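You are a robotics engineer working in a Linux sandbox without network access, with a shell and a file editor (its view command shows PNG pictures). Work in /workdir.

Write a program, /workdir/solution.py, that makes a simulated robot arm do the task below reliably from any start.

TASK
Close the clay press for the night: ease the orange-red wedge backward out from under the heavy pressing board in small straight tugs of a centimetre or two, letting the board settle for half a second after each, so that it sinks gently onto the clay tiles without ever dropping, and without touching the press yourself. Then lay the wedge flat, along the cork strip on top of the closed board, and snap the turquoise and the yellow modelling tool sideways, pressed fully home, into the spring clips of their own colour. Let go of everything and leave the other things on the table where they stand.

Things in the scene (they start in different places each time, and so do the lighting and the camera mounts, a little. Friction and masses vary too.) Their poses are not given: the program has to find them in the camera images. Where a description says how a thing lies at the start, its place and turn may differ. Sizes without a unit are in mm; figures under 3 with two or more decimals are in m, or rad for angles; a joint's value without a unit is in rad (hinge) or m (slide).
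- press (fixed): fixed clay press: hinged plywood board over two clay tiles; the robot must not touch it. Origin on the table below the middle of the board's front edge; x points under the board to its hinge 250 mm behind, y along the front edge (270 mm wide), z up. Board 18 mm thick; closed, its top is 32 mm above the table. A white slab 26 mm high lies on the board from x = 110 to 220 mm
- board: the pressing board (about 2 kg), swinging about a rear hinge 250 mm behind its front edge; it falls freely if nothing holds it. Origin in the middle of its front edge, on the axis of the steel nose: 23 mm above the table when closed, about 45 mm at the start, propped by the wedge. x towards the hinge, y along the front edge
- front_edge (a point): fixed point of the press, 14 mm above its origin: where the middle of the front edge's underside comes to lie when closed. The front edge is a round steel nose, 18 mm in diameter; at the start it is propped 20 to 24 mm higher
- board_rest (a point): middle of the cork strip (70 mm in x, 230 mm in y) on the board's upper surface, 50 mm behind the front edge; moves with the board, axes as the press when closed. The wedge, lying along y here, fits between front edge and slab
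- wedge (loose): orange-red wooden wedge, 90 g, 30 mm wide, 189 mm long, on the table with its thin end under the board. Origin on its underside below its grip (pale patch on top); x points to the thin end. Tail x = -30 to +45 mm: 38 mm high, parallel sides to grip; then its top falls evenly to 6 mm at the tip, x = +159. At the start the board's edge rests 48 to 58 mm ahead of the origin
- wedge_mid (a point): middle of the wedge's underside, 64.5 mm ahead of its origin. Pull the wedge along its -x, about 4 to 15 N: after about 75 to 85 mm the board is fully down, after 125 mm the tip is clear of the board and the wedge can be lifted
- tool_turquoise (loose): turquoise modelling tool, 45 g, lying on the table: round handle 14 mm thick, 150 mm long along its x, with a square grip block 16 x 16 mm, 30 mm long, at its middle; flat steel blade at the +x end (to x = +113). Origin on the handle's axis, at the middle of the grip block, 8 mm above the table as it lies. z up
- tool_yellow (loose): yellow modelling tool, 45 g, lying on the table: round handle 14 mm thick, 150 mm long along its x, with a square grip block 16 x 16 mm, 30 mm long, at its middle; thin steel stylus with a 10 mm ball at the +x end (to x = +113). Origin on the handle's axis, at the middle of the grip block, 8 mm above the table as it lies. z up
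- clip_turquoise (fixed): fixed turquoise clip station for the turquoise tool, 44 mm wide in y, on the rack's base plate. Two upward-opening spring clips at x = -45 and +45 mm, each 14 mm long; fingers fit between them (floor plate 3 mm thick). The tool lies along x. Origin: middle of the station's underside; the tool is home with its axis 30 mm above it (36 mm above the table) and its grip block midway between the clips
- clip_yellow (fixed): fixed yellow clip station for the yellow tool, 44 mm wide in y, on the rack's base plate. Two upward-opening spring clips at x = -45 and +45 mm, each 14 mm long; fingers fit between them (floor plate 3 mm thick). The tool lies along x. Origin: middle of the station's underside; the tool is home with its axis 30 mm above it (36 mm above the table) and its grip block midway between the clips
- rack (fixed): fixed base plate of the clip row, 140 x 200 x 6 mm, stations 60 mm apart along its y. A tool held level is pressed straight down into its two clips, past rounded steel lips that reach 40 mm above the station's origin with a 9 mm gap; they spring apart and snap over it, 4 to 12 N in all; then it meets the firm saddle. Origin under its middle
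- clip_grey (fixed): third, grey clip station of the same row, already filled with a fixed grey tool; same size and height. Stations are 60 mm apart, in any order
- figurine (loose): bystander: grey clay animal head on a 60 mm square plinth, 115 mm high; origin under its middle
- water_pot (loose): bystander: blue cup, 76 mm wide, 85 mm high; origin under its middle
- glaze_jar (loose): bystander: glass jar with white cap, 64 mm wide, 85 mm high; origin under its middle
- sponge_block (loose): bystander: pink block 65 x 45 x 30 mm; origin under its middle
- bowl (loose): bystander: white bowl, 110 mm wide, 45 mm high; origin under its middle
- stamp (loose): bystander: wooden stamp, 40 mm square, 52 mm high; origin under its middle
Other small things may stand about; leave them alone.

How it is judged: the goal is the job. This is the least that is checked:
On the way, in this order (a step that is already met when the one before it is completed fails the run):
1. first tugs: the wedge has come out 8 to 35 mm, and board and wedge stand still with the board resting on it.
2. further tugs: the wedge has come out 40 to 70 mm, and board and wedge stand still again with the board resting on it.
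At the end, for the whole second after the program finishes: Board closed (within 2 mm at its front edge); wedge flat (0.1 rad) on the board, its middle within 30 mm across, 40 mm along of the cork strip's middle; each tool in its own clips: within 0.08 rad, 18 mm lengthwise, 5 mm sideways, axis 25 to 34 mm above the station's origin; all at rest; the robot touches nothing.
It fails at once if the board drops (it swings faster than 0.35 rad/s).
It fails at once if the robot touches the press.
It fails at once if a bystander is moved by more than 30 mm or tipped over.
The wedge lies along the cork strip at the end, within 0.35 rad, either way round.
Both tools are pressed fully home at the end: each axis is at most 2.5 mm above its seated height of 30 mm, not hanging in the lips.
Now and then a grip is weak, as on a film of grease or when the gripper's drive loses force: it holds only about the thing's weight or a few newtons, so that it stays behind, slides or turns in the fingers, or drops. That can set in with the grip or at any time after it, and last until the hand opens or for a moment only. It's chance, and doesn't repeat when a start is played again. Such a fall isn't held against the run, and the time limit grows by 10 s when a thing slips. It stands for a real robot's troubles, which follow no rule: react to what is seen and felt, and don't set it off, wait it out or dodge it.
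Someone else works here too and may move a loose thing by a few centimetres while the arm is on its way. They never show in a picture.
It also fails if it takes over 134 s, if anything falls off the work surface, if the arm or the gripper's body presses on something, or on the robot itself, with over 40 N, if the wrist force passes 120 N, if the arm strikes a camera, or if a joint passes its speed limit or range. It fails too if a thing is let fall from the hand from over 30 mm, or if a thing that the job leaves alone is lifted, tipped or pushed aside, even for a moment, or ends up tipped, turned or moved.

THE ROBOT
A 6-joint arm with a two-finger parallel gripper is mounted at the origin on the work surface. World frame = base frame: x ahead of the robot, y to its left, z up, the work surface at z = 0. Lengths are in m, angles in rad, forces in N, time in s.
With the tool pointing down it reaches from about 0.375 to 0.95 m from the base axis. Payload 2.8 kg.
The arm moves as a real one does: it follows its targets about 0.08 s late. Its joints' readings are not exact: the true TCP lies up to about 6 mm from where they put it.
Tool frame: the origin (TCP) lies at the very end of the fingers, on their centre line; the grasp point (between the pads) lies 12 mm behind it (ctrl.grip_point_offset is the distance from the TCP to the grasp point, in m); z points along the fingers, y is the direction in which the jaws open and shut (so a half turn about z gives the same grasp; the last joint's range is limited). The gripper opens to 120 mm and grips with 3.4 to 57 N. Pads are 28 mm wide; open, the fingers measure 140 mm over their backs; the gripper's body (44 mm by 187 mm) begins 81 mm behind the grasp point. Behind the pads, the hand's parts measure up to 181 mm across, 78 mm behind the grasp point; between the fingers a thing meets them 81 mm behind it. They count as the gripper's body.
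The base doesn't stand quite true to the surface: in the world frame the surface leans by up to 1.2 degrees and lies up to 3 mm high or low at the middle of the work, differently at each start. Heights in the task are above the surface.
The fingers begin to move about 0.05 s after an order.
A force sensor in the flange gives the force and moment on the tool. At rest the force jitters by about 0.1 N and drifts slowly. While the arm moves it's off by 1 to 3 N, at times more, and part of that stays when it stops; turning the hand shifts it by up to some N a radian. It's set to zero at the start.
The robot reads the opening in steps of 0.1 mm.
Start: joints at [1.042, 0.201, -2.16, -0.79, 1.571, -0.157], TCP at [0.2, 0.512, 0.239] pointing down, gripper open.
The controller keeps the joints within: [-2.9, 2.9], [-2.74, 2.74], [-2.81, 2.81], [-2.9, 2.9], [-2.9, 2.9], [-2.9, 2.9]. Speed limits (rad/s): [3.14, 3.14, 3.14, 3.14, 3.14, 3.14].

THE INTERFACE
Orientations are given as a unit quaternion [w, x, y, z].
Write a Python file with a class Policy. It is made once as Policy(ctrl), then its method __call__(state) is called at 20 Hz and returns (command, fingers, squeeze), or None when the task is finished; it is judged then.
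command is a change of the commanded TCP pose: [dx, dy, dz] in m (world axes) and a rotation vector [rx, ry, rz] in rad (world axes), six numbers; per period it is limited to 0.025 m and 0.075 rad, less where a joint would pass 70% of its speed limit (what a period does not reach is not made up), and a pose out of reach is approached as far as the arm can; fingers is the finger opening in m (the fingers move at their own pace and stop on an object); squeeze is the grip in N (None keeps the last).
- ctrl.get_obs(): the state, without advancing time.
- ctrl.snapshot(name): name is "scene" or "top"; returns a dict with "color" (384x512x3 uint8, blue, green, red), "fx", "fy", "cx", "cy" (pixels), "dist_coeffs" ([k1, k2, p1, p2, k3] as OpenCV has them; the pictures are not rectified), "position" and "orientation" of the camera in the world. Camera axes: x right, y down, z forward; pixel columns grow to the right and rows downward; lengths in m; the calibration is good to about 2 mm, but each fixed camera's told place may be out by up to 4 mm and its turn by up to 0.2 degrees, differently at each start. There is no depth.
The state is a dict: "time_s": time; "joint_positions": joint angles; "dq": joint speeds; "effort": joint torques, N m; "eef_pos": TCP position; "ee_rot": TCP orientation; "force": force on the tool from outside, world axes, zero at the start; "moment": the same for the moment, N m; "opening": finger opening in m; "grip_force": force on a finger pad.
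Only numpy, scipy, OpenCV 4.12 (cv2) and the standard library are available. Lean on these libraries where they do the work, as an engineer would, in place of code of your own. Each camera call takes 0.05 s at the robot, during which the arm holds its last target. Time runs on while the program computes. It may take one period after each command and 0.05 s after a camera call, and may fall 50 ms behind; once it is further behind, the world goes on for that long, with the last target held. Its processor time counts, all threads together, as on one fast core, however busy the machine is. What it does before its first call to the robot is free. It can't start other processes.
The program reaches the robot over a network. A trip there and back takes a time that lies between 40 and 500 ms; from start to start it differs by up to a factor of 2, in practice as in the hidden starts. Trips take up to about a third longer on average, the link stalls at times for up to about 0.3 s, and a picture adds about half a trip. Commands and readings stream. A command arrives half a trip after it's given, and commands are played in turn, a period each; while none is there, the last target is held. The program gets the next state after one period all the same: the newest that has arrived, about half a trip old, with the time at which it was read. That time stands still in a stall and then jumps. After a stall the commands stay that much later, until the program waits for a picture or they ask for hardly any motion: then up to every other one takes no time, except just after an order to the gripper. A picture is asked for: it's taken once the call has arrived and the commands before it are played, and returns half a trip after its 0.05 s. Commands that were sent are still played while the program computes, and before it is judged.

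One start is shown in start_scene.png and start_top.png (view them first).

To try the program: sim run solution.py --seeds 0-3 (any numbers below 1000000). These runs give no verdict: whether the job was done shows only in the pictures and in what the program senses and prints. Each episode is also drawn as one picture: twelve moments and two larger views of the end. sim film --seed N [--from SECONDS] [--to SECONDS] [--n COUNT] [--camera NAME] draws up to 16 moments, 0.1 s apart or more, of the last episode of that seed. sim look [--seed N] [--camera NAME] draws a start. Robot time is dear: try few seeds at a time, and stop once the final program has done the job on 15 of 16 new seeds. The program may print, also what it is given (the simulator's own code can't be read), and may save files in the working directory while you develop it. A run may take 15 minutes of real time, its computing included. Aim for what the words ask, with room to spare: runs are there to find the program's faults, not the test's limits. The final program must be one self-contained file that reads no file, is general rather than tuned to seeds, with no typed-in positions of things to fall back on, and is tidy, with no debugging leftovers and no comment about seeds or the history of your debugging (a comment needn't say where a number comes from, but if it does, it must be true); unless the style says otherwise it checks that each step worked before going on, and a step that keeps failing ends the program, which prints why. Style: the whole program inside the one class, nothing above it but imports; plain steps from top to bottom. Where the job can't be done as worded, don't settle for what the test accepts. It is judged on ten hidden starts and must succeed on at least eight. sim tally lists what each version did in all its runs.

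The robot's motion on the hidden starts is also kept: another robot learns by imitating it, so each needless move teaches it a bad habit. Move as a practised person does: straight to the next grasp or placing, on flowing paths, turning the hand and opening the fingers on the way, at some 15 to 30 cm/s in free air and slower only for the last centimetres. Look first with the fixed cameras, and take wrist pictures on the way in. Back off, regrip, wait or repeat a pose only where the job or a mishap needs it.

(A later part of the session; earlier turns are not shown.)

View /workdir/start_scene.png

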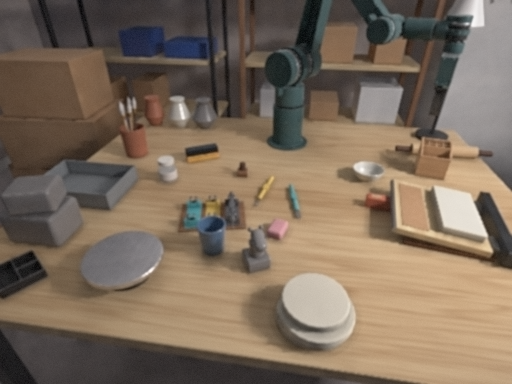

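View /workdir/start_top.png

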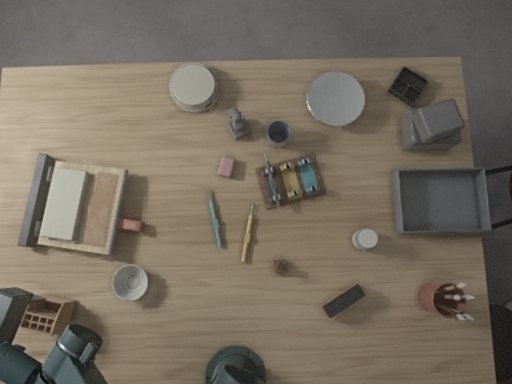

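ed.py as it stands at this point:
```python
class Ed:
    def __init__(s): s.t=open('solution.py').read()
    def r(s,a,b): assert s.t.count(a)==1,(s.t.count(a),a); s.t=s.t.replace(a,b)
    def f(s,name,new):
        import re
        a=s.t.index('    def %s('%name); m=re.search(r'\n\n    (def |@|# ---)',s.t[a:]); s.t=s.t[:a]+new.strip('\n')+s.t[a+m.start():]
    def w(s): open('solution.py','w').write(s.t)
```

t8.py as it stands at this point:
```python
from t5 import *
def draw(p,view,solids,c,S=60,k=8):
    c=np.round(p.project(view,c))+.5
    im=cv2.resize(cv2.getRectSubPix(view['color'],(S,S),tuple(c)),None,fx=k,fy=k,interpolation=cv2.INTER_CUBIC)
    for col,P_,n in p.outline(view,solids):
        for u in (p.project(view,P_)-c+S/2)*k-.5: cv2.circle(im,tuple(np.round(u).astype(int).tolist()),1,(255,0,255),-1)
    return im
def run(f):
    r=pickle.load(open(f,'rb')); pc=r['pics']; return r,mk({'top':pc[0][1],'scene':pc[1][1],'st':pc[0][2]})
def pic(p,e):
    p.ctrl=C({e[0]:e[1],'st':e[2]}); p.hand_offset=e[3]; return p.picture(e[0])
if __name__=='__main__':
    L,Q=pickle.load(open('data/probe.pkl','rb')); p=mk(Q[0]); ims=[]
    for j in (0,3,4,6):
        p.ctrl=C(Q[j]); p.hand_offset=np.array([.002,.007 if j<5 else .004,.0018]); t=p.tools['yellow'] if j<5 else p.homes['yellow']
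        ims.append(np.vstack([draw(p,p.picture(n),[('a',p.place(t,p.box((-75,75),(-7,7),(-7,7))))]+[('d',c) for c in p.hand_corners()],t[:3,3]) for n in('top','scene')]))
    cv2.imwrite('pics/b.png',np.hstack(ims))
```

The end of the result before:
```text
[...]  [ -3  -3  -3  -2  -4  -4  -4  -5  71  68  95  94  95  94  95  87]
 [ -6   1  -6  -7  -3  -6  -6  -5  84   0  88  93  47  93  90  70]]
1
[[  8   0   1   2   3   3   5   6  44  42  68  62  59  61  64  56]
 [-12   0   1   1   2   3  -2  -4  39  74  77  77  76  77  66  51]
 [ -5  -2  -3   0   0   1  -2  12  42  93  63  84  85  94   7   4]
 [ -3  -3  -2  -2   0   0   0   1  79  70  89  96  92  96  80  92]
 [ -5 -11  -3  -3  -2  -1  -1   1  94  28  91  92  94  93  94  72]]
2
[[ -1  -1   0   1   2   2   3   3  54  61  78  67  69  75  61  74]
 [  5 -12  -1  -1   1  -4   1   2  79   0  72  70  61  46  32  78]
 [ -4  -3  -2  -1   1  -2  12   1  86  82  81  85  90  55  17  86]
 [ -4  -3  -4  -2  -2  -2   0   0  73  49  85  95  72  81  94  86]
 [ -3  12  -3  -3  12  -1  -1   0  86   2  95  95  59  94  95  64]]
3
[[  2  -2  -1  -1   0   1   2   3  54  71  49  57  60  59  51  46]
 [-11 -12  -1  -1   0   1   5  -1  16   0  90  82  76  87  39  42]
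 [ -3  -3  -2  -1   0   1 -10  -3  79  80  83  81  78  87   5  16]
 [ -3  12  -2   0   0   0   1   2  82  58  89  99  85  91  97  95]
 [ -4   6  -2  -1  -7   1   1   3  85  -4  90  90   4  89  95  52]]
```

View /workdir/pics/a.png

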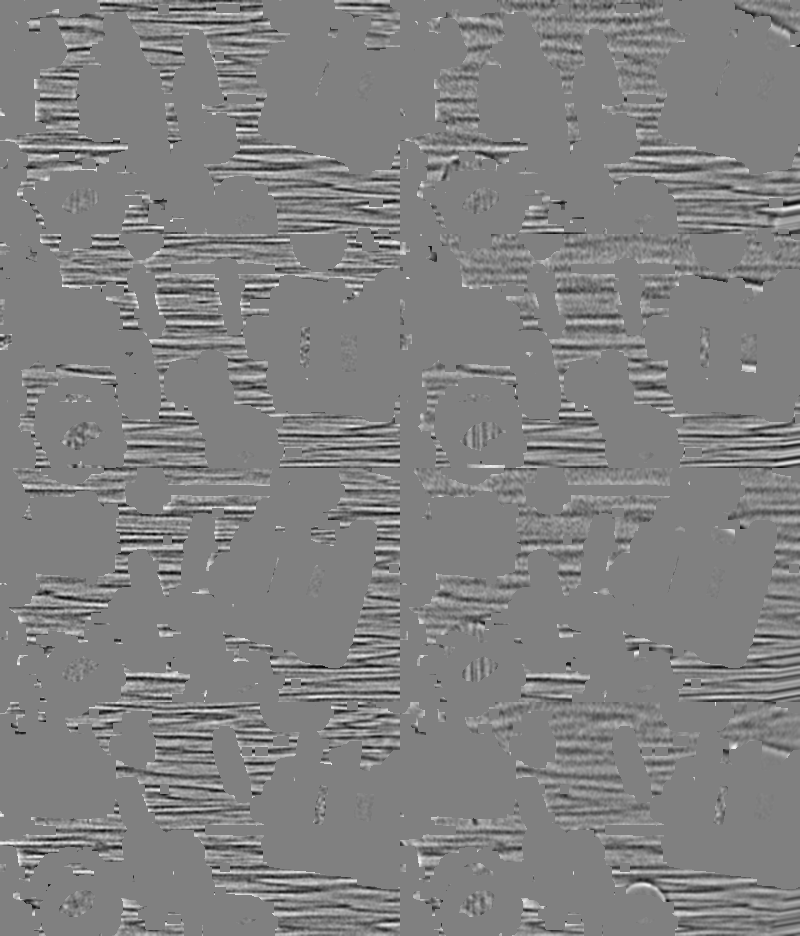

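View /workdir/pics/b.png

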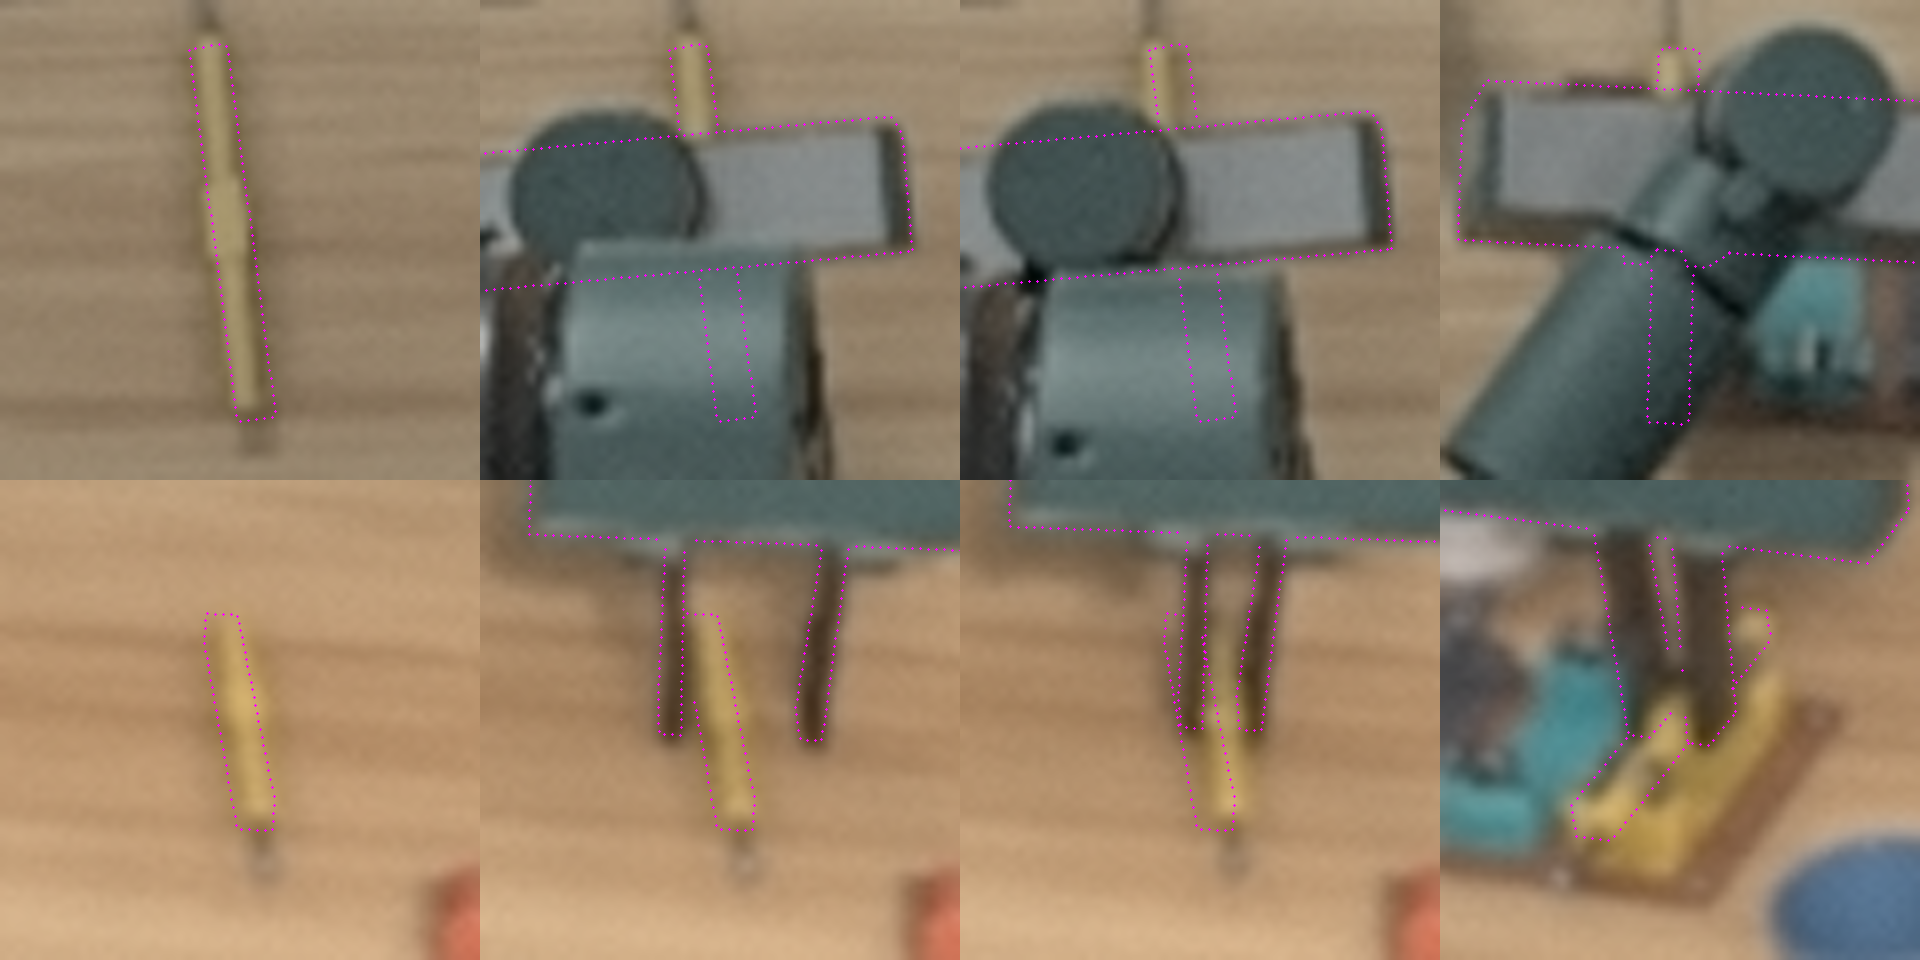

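```bash
cd /workdir; python3 - <<'E'
from ed import *; e=Ed()
a=e.t.index('        grid = self.box(range(-28'); b=e.t.index('        self.steps = self.job()')
e.t=e.t[:a]+'        self.tool_corners = self.box((-75, 75), (-6, 6), (-6, 6))\n'+e.t[b:]
e.r('[(colour, self.box((-75, 75), (-6, 6), (-6, 6)))]','[(colour, self.tool_corners)]')
e.f('match','''
    def match(self, views, colour, poses, covers=()):
        """The pose in which the wedge (red) or a tool best covers its colour, and its score from -1 to 1.

        Pixels where it could be hidden, by the hand, the covers or anything grey, count neither way,
        and those of a tool's own station count little.
        """
        poses = np.asarray(poses)
        shape = self.wedge_corners if colour == "red" else self.tool_corners
        corners = shape @ poses[:, :3, :3].transpose(0, 2, 1) + poses[:, None, :3, 3]
        scores, areas = np.zeros((2, len(poses)))
        for view in views:
            tint = self.tint(view, colour)
            evidence = tint - (1 - tint) * (view["grey"] < 0.2)
            if colour in self.homes:
                station = self.place(self.homes[colour], self.box((-66, 66), (-30, 30), (-34, -5)))
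                evidence -= 0.8 * tint * self.tint(self.start_views[view["name"]], colour) * self.silhouette(view, station)
            for cover in [*covers, *self.hand_corners()]:
                evidence[self.silhouette(view, cover)] = 0
            evidence = cv2.resize(evidence, None, fx=3, fy=3)
            pixels = np.clip(np.round(3 * self.project(view, corners) + 1), 0, np.array(evidence.shape[::-1]) - 1)
            for index, hull in enumerate(map(cv2.convexHull, pixels.astype(np.int32))):
                x, y, width, height = cv2.boundingRect(hull)
                inside = cv2.fillConvexPoly(np.zeros((height, width), np.uint8), hull - (x, y), 1)
                area = cv2.countNonZero(inside)
                scores[index] += area * cv2.mean(evidence[y:y + height, x:x + width], inside)[0]
                areas[index] += area
        best = scores.argmax()
        return poses[best], scores[best] / areas[best]
''')
a=e.t.index('        marks = np.vstack'); b=e.t.index('        self.press, self.rack = self.level')
e.t=e.t[:a]+'        self.plane = self.find_table(board, rack)\n'+e.t[b:]
e.r('''"""Find everything before moving. The cork strip and the rack's plate give the table's lean."""''','"""Find everything before moving."""')
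e.r('''    def find_propping_wedge(''','''    def find_table(self, board, rack):
        """The table's plane: roughly from press and rack, then from where both cameras agree on its grain."""
        marks = np.vstack([self.place(board, self.box((0,), (-115, 115), (-46,))),
                           self.place(rack, self.box((-70, 70), (0,), (0,)))])
        rough = np.linalg.lstsq(np.c_[marks[:, :2], np.ones(4)], marks[:, 2])[0]
        x, y = np.mgrid[0.3:0.84:0.003, -0.45:0.45:0.003]
        spots = np.dstack([x, y, rough[0] * x + rough[1] * y + rough[2]])
        lifts = np.arange(-0.012, 0.0121, 0.001)

        def grain(view, lift):
            shade = np.log(0.01 - self.sample(view["dark"], self.project(view, spots + [0, 0, lift])))
            return cv2.GaussianBlur(shade, None, 1) - cv2.GaussianBlur(shade, None, 3)

        def patches(image):
            return cv2.resize(image, (10, 6), interpolation=cv2.INTER_AREA)

        agreement = []
        for lift in lifts:
            one, other = (grain(view, lift) for view in self.start_views.values())
            bare = cv2.erode((np.maximum(abs(one), abs(other)) < 0.04).astype(np.uint8), np.ones((9, 9)))
            power = patches(bare * one ** 2) * patches(bare * other ** 2)
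            agreement.append(patches(bare * one * other) / np.sqrt(power + 1e-14) * (patches(1.0 * bare) > 0.3))
        found = patches(spots)
        found[..., 2] += lifts[np.argmax(agreement, 0)]
        x, y, z = np.vstack([marks, found[np.max(agreement, 0) > 0.6]]).T
        return least_squares(lambda plane: plane[0] * x + plane[1] * y + plane[2] - z, rough,
                             loss="cauchy", f_scale=0.001).x

    def find_propping_wedge(''')
e.r('from scipy.spatial','from scipy.optimize import least_squares\nfrom scipy.spatial')
e.w()
E
cat > t9.py <<'E'
from t8 import *
print([mk(load(i)).plane*1e3 for i in range(12)])
ims=[]
for i in range(4):
    r,p=run(f'data/touch{i}.pkl'); pc=r['pics']; T=np.array([l[0]['time_s'] for l in r['log']])
    def hand(js,off,sl,turn,fing=False):
        vs=[pic(p,pc[j]) for j in js]; rd=p.reading(); parts=[('dark',c) for c in p.hand_shape()]
        if fing: parts[2]=(None,parts[2][1])
        s,sup,_=p.fit(vs,parts,p.pose(off)@rd,sl,turn)
        if len(js)==2 and turn==0: ims.append(np.vstack([draw(p,v,[(c,p.place(s,k)) for c,k in parts],s[:3,3]+[0,0,.1],S=100,k=5) for v in vs]))
        return (s-rd)[:3,3],R.from_matrix(s[:3,:3]@rd[:3,:3].T).as_rotvec()
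    o0,_=hand([2,3],np.zeros(3),.01,0); o1,w=hand([2,3],np.zeros(3),.01,.01); print(i,o0*1e3,o1*1e3,w*1e3)
    for k,n,rd in r['ev']:
        if k=='table' and rd[2,3]<.02:
            a=hand([n-1 if pc[n-1][0]=='scene' else n-2],o0,.002,0)[0]; j=[n-1 if pc[n-1][0]=='scene' else n-2]
            print('   table',np.array([p.height(p.pose(o)@rd) for o in(a,hand(j,o1,.002,.01)[0],hand(j,a,.004,0,True)[0])])*1e3)
    lag=[]
    for e in pc[2:]:
        l=r['log'][max(np.searchsorted(T,e[2]['time_s']-.01)-1,0)]; v=pic(p,e); h=p.pose(l[3])@l[1]
        if 'tug' in l[2]:
            w=h@p.pose([0,0,-.016]); s,sc=p.match([v],'red',p.variations(w,x=np.arange(-.01,.025,.002)),[p.press_corners()]); lag.append((np.linalg.inv(w)@s)[0,3]*1e3)
        if 'clip_tool/locate' in l[2]:
            p.hand_offset=r['log'][np.searchsorted(T,e[2]['time_s'])+1][3]
            w=p.pose(p.hand_offset)@p.reading()@p.pose([0,0,.006]); s,sc=p.match([v],'yellow' if (i in(0,3) or (i==1)==(e[2]['time_s']<35)) else 'turquoise',p.variations(w,x=np.arange(-.03,.031,.003),pitch=np.arange(-.9,.9,.1))); d=np.linalg.inv(w)@s; print('   held %.0f %.1f %.2f'%(d[0,3]*1e3,-d[2,0],sc))
    print('   lag',np.array(lag))
cv2.imwrite('pics/a.png',np.hstack(ims))
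E
python3 t9.py
```

View /workdir/pics/a.png

```text
[array([-4.4, 13. , 14.8]), array([-16.7,   1.1,   3.5]), array([10.2, 17.3, -3.1]), array([ 22.1,   6.1, -14.5]), array([-16.6,   0.3,  13. ]), array([-4.3, 19.8,  2.7]), array([-15.7,   3.7,   8.7]), array([ 5. , 14.3,  1.3]), array([-5. , -3.2, -1.7]), array([-9.3, -3.7,  8. ]), array([-12. ,   8.6,   6.4]), array([ 4.7, -6.3, -7.5])]
0 [ 5.7 -0.6 14.5] [ 6.2 -1.8 13.8] [ 2.3 -9.1 26.7]
   table [2.  1.7 0.6]
   lag [ -6.  -6.  -8. -10.  -8. -10. -10.]
1 [2.4 7.8 3. ] [2.7 7.6 3. ] [-2.5 -2.5 -2.1]
   table [5.8 5.6 4.9]
   table [7.5 7.5 5.8]
   lag [-2. -2. -2. -4. -4. -6. -6.]
2 [ 7.6 -6.2  6.1] [ 8.5 -6.2  6.1] [ 1.1 -7.2 -3.1]
   table [1.6 1.6 1.2]
   table [ 0.9  0.8 -0.7]
   lag [  2.  -0.  -0.  -0.  -0. -10.  -8.]
3 [ 5.4 -4.4  5.1] [ 6.4 -4.2  5. ] [ 2.1 -7.1 -1.9]
   table [4.3 4.6 3.7]
   table [33.9 34.1 33.6]
   lag []
```

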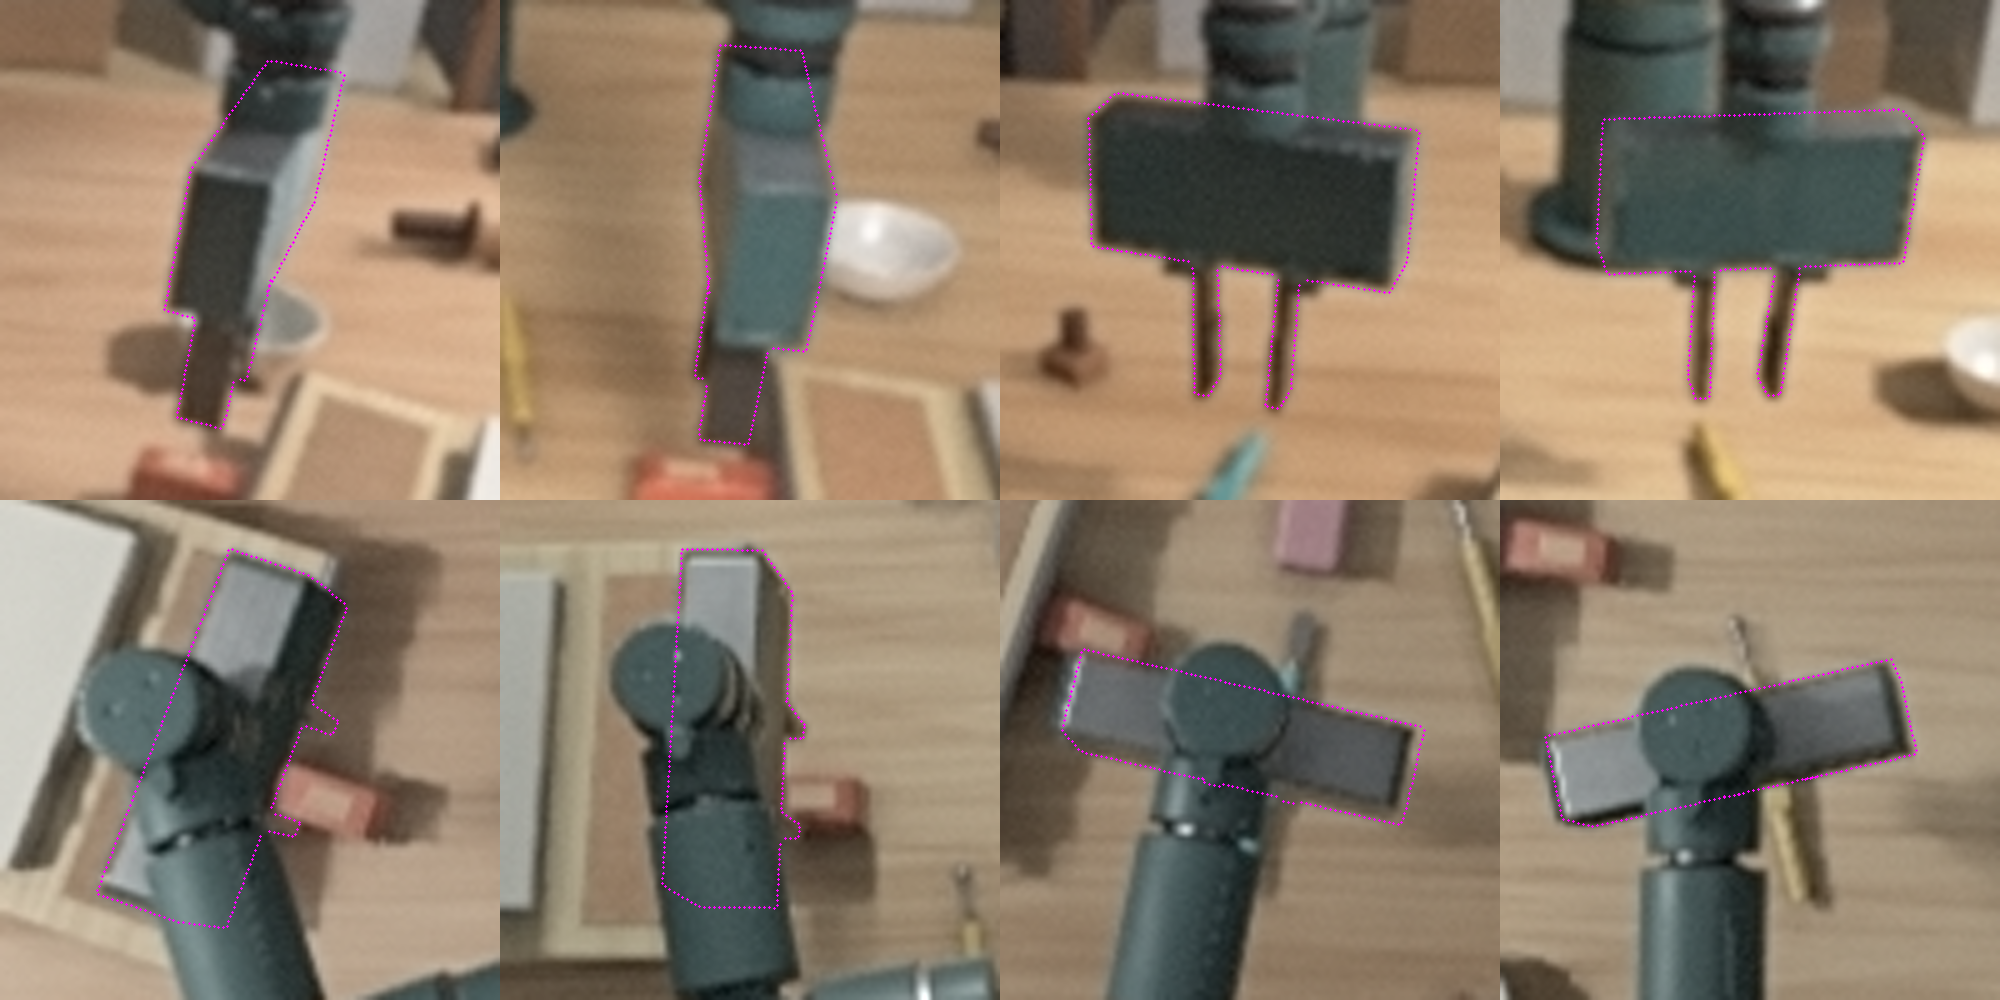

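```bash
cd /workdir; python3 - <<'E'
from ed import *; e=Ed()
e.r('(half, half + 9), (0,))','(half, half + 9), (2,))'); e.r('(half + 5, half + 11), (96,))','(half + 5, half + 11), (99,))'); e.r('(96, 178)','(99, 181)'); e.w()
E
cat > t10.py <<'E'
from t8 import *
ims=[];im2=[]
for i in range(4):
    r,p=run(f'data/touch{i}.pkl'); pc=r['pics']; T=np.array([l[0]['time_s'] for l in r['log']]); lag=[]
    for e in pc[2:]:
        n=np.searchsorted(T,e[2]['time_s']-.06); l=r['log'][n-2]; v=pic(p,e); p.hand_offset=r['log'][min(n,len(T)-1)][3]-[0,0,.003]; h=p.pose(p.hand_offset)@p.reading()
        if 'tug' in l[2]:
            w=p.above(h,0); s,sc=p.match([v],'red',p.variations(w,x=np.arange(-.01,.025,.002)),[p.press_corners()]); lag.append((np.linalg.inv(w)@s)[0,3]*1e3)
            if i in(0,2) and len(lag) in(1,7): ims.append(draw(p,v,[('a',p.place(w,p.wedge_corners)),('b',p.press_corners())],p.place(w,np.array([.05,0,.02])),S=80,k=6))
        if 'clip_tool/locate' in l[2]:
            w=h@p.pose([0,0,.006]); s,sc=p.match([v],'yellow' if (i in(0,3) or (i==1)==(e[2]['time_s']<35)) else 'turquoise',p.variations(w,x=np.arange(-.03,.031,.003),pitch=np.arange(-.9,.9,.1))); d=np.linalg.inv(w)@s; print('   held %.0f %.1f %.2f'%(d[0,3]*1e3,-d[2,0],sc))
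            im2.append(draw(p,v,[('a',p.place(w,p.tool_corners))],w[:3,3]))
    print(i,'lag',np.array(lag))
im2+=[im2[0]*0]*8
cv2.imwrite('pics/a.png',np.vstack([np.hstack(ims),np.hstack(im2[:4]),np.hstack(im2[4:8])]))
E
python3 t10.py
```

View /workdir/pics/a.png

```text
   held 3 -0.1 0.35
0 lag [24. -6. -8. -6. -8. -8. -8. -8. -8.]
   held -15 -0.0 0.33
   held 3 0.1 0.55
1 lag [ 24.  -8.  -8.  -8. -10. -10. -10.  -8. -10.]
   held 0 -0.0 0.48
   held -12 -0.0 0.28
2 lag [  2.   2.   0.  -2.  -0.  -4. -10. -10. -10.]
   held 30 0.1 0.12
3 lag []
```

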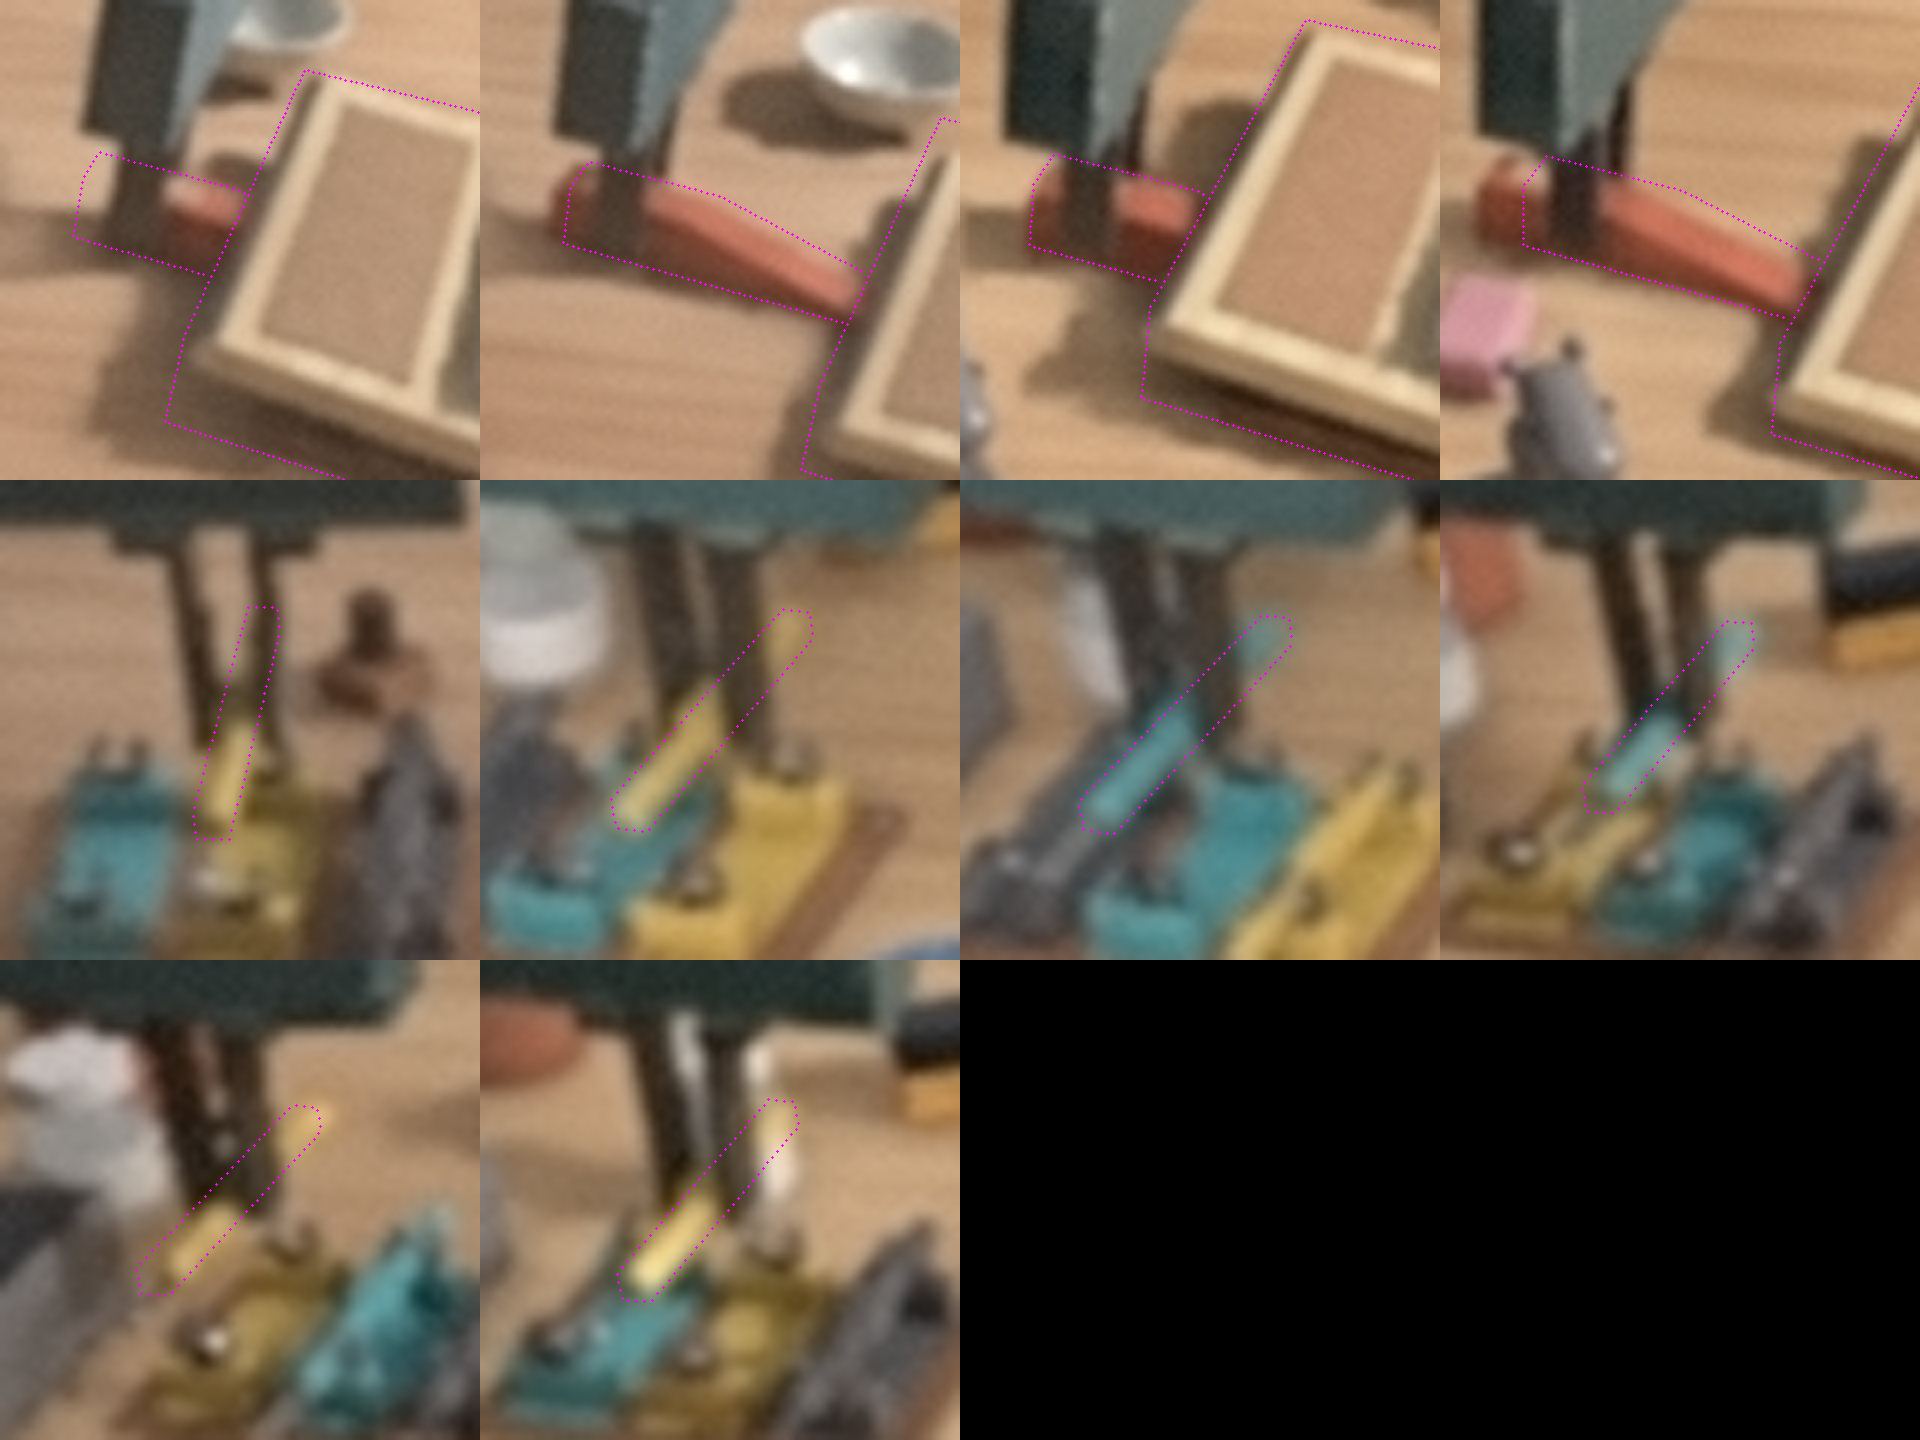

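```bash
cd /workdir; cat > lg.py <<'E'
import sys,pickle,numpy as np
np.set_printoptions(precision=1,suppress=True,linewidth=200)
r=pickle.load(open(sys.argv[1],'rb'))
for s,t,n,o in r['log'][::int(sys.argv[4]) if len(sys.argv)>4 else 2]:
    if float(sys.argv[2])<s['time_s']<float(sys.argv[3]): print('%.2f'%s['time_s'],t[:3,3]*1e3,(s['eef_pos']-t[:3,3])*1e3,s['force'],'%.1f %.1f'%(s['opening']*1e3,s['grip_force']),n[-28:])
E
python3 lg.py data/touch0.pkl 4.4 8; python3 lg.py data/touch1.pkl 42.4 46.3
cat > t11.py <<'E'
from t8 import *
ims=[]
for i in (0,3):
    r,p=run(f'data/touch{i}.pkl'); pc=r['pics']
    for j in range(4,len(pc)):
        if pc[j][0]=='top':
            p.hand_offset=pc[j][3]; p.ctrl=C({'top':pc[j][1],'scene':pc[j+1][1],'st':pc[j][2]}); p.state=pc[j][2]; p.target=p.reading()
            g=p.find_fallen('yellow','y',(.15,.014))
            try:
                while 1: next(g)
            except StopIteration as e: t=e.value
            d=np.linalg.inv(p.homes['yellow'])@t; print(d[:3,3]*1e3,-d[2,0])
            ims.append(np.vstack([draw(p,p.picture(n),[('a',p.place(t,p.tool_corners))],t[:3,3],S=80,k=5) for n in('top','scene')]))
cv2.imwrite('pics/a.png',np.vstack([np.hstack(ims[:4]),np.hstack(ims[4:8])]))
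E
python3 t11.py
```

View /workdir/pics/a.png

```text
4.53 [474.3 259.3  96.6] [-0.4 -0.1  3.2] [-0.5  0.4 -0. ] 54.1 0.0 draw_wedge/grasp/grasp/move
4.64 [473.1 258.7  86.9] [ 0.7  0.6 12.9] [-0.4  0.1  0.4] 54.1 0.0 draw_wedge/grasp/grasp/move
4.73 [471.5 258.   73.5] [ 2.4  1.4 26.4] [-0.5  0.1  0.4] 54.1 0.0 draw_wedge/grasp/grasp/move
4.84 [469.8 257.2  58.7] [ 4.1  2.2 41.1] [-0.6  0.5  0.5] 54.1 0.0 draw_wedge/grasp/grasp/move
4.94 [468.1 256.4  44.9] [ 6.1  3.1 53.3] [-0.1  0.7  1.5] 54.1 0.0 draw_wedge/grasp/grasp/move
5.02 [466.8 255.8  33.3] [ 5.8  3.  58.8] [-0.3 -0.2 -0.7] 54.1 0.0 draw_wedge/grasp/grasp/move
5.14 [466.3 255.6  24.1] [ 5.5  2.9 55.7] [-1.8 -0.9 -1.3] 54.1 0.0 draw_wedge/grasp/grasp/move
5.23 [466.3 255.6  19.2] [ 3.   2.2 46.7] [ 0.  -0.5  0.2] 54.1 0.0 draw_wedge/grasp/grasp/move
5.34 [466.3 255.7  17. ] [ 0.7  1.3 32.7] [-0.7  0.6  0.6] 54.1 0.0 draw_wedge/grasp/grasp/move
5.44 [466.3 255.7  17. ] [-1.3  0.6 19.7] [-0.8 -0.   0.7] 54.1 0.0 draw_wedge/grasp/grasp/hold
5.50 [466.3 255.7  17. ] [-2.6  0.1 12.9] [-1.  -0.2  0.1] 54.1 0.0 draw_wedge/grasp/grasp
5.63 [466.3 255.7  17. ] [-6.  -1.1  1.1] [-1.5  0.6 -0.3] 54.1 0.0 draw_wedge/grasp/grasp
5.74 [466.3 255.7  17. ] [-4.4 -0.6 -1.7] [ 0.2 -0.   0.7] 54.1 0.0 draw_wedge/grasp/grasp
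5.83 [466.3 255.7  17. ] [-3.1 -0.  -1.6] [-0.6  0.4 -0.2] 52.9 0.0 draw_wedge/grasp/grasp
5.92 [466.3 255.7  17. ] [-2.4  0.2 -1.3] [-0.1  0.3  0.2] 34.2 0.0 draw_wedge/grasp/grasp
6.03 [466.3 255.7  17. ] [-2.9  0.2 -1.4] [-4.5 -1.1  5. ] 30.0 34.7 draw_wedge/grasp/grasp
6.10 [465.8 254.1  16.9] [-2.4  1.8 -1.4] [-4.9 -0.1  4.6] 30.0 34.7 draw_wedge/tug_wedge/move
6.25 [464.5 250.2  16.9] [-0.6  5.7 -1.4] [-3.7  0.7 -0.2] 30.0 10.4 draw_wedge/tug_wedge/move
6.33 [462.9 245.6  16.8] [ 1.1 10.4 -1.3] [-4.   0.7 -0.1] 30.0 10.3 draw_wedge/tug_wedge/move
6.44 [461.5 241.5  16.7] [ 2.5 14.5 -1.2] [-4.4  1.  -0.1] 30.0 10.3 draw_wedge/tug_wedge/move
6.53 [460.8 239.4  16.7] [ 3.5 16.4 -1.1] [-4.4  1.8 -1. ] 30.2 10.3 draw_wedge/tug_wedge/move
6.64 [460.8 239.4  16.7] [ 6.2 14.   0.4] [-2.9  2.4 -0. ] 30.3 10.3 draw_wedge/tug_wedge/hold
6.74 [460.8 239.4  16.7] [4.8 8.3 0.4] [-1.5  1.7  0.4] 30.3 10.3 draw_wedge/tug_wedge/hold
6.83 [460.8 239.4  16.7] [2.8 3.4 0. ] [0.4 1.  0.1] 30.2 10.3 draw_wedge/tug_wedge/hold
6.92 [460.8 239.4  16.7] [ 1.3  0.  -0.3] [0.8 1.1 0.7] 30.2 10.3 draw_wedge/release
7.53 [460.8 239.4  16.7] [-0.2 -1.4 -0.6] [ 3.7 -0.9  0.8] 30.2 10.3 draw_wedge/release
7.62 [460.8 239.4  16.7] [-0.3 -1.3 -0.7] [ 3.7 -1.1  0.3] 30.2 10.3 draw_wedge/release
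7.73 [460.8 239.4  16.7] [-0.5 -1.3 -0.7] [ 4.2 -1.2  0.7] 30.2 10.3 draw_wedge/release
7.83 [460.9 239.7  16.7] [-2.8 -0.3 -1.6] [-1.   1.  -0.5] 43.7 0.0 draw_wedge/grasp/grasp/move
7.92 [461.6 241.9  16.7] [-3.1 -2.7 -1.4] [0.  1.6 0.6] 52.5 0.0 draw_wedge/grasp/grasp/move
42.50 [ 537.6 -376.2   65.5] [0.2 1.8 5.7] [-5.7  0.3 -0.3] 15.9 34.9 l/press_home/press_home/move
42.60 [ 538.1 -376.8   54. ] [-0.6  1.9 17.3] [-6.2  0.8 -0.5] 15.9 34.9 l/press_home/press_home/move
42.70 [ 538.4 -377.3   46.3] [-1.1  2.  25.1] [-5.8  0.9 -0.7] 15.9 34.9 l/press_home/press_home/move
42.80 [ 538.4 -377.3   45.1] [-0.7  1.5 26. ] [-6.  -0.2  0.7] 15.9 34.9 p_tool/press_home/press_home
42.90 [ 538.4 -377.3   43.3] [-0.4  1.  18.9] [-5.6  0.8  0.4] 15.9 34.9 p_tool/press_home/press_home
43.00 [ 538.4 -377.3   41.5] [-1.4  1.6  7.3] [-5.7 -0.9 -0.8] 15.9 34.9 p_tool/press_home/press_home
43.09 [ 538.4 -377.3   39.7] [-1.7  1.8  4. ] [-6.6  0.5 -1.1] 15.9 34.9 p_tool/press_home/press_home
43.20 [ 538.4 -377.3   37.9] [ 0.5 -0.2  7.4] [-5.8  0.8  0.2] 15.9 34.9 p_tool/press_home/press_home
43.28 [ 538.4 -377.3   36.1] [0.3 0.  7.9] [-6.7  0.9 -0.2] 15.9 34.9 p_tool/press_home/press_home
43.38 [ 538.4 -377.3   34.3] [ 0.3 -0.1  8.2] [-6.1  0.2  0.4] 15.9 34.9 p_tool/press_home/press_home
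43.49 [ 538.3 -377.3   32.5] [-0.1  0.3  7.5] [-5.5  0.4  0.2] 15.9 34.9 p_tool/press_home/press_home
43.58 [ 538.3 -377.3   30.7] [0.6 0.1 8.2] [-6.5  2.   2.6] 15.9 34.9 p_tool/press_home/press_home
43.67 [ 538.3 -377.3   28.9] [ 1.4 -0.1  9.1] [-6.2  3.   5. ] 15.9 34.9 p_tool/press_home/press_home
43.75 [ 538.3 -377.2   27.4] [1.6 0.3 9.2] [-5.6  3.2  5.1] 15.8 34.9 p_tool/press_home/press_home
43.88 [ 538.3 -377.1   26.5] [1.1 0.4 7.2] [-5.1  2.9  4.6] 15.8 34.9 p_tool/press_home/press_home
43.98 [ 538.3 -377.1   25.9] [0.2 0.5 5.1] [-5.1  2.9  2. ] 15.9 34.9 p_tool/press_home/press_home
44.08 [ 538.3 -377.    25.5] [-0.8  0.9  2.5] [-5.5  1.8 -0.9] 15.9 34.9 p_tool/press_home/press_home
44.20 [ 538.3 -377.    25.1] [-1.   0.8  1.1] [-5.8  2.4 -1.7] 15.9 34.9 p_tool/press_home/press_home
44.27 [ 538.3 -377.    24.7] [-0.8  0.8  1.2] [-6.5  3.2 -2.2] 15.8 34.9 p_tool/press_home/press_home
44.39 [ 538.3 -377.    24.3] [-0.5  0.7  1.4] [-6.7  3.5 -2.3] 15.8 34.9 p_tool/press_home/press_home
44.50 [ 538.3 -377.    23.9] [-0.2  0.6  1.7] [-6.4  4.1 -2.3] 15.8 34.9 p_tool/press_home/press_home
44.60 [ 538.3 -377.    23.5] [0.1 0.4 2. ] [-6.2  4.2 -2.4] 15.8 34.9 p_tool/press_home/press_home
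44.70 [ 538.3 -377.    23.1] [0.3 0.3 2.2] [-6.2  3.8 -2.7] 15.8 34.9 p_tool/press_home/press_home
44.78 [ 538.3 -377.    22.7] [0.4 0.2 2.4] [-6.1  3.7 -2.5] 15.8 34.9 p_tool/press_home/press_home
44.89 [ 538.3 -377.    22.3] [0.5 0.1 2.6] [-6.7  3.8 -0.6] 15.9 34.9 p_tool/press_home/press_home
44.99 [ 538.3 -377.    21.9] [ 0.6 -0.   2.8] [-8.5  4.6  1.5] 15.9 34.9 p_tool/press_home/press_home
45.10 [ 538.3 -377.    21.5] [ 0.7 -0.1  3. ] [-10.    5.6   3.4] 15.9 34.9 p_tool/press_home/press_home
45.17 [ 538.3 -377.    21.1] [ 0.7 -0.2  3.4] [-11.1   6.5   6. ] 15.9 34.9 p_tool/press_home/press_home
45.29 [ 538.3 -377.    20.7] [ 0.8 -0.3  3.7] [-12.9   8.5   9.7] 15.9 34.9 p_tool/press_home/press_home
45.38 [ 538.3 -377.    20.3] [ 0.9 -0.4  4. ] [-13.6   9.2  11.2] 15.8 34.9 p_tool/press_home/press_home
45.50 [ 538.3 -377.    20.1] [ 0.9 -0.4  4.2] [-15.7  10.7  15. ] 15.8 34.9 stow_tool/clip_tool/release
45.59 [ 538.3 -377.    20.1] [ 1.  -0.5  4.1] [-17.6  12.6  18.2] 15.8 34.9 stow_tool/clip_tool/release
45.69 [ 538.3 -377.    20.1] [ 1.1 -0.6  4.1] [-18.9  13.1  20.3] 15.8 35.0 stow_tool/clip_tool/release
45.79 [ 538.3 -377.    20.1] [ 1.1 -0.6  4.1] [-20.8  14.9  23.7] 15.8 35.0 stow_tool/clip_tool/release
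45.89 [ 538.3 -377.    21.9] [ 0.3 -2.2  0.6] [-8.2  0.  -0.8] 29.1 0.0 move
45.98 [ 538.3 -377.    34.1] [  0.8  -2.5 -11.3] [-6.4  0.3  0.6] 36.7 0.0 move
46.08 [ 538.3 -377.    53.3] [  0.4  -2.4 -31.1] [-6.8  0.5 -0. ] 37.8 0.0 move
46.17 [ 538.3 -377.    74.4] [  0.5  -2.3 -52.3] [-6.7  0.4 -0.2] 37.9 0.0 move
46.28 [ 538.3 -377.    92.2] [  0.4  -2.2 -69.9] [-5.5  0.1 -0.2] 38.0 0.0 move
[17.3 -2.5 22.7] 0.28712562540086395
[17.3 -2.5 22.7] 0.28712562540086395
[ 19.   -5.7 -25.3] -0.4418265427378653
[ 21.7  -8.  -25.2] -0.4428110031036484
[ 2.7 23.7 13.7] 0.45430350407348485
[-22.3   4.9 -21.7] 0.02290516858499227
[ -7.2   5.4 -16. ] 0.02290516858499227
[-13.5   6.9  -3.9] -0.12675089125737027
```

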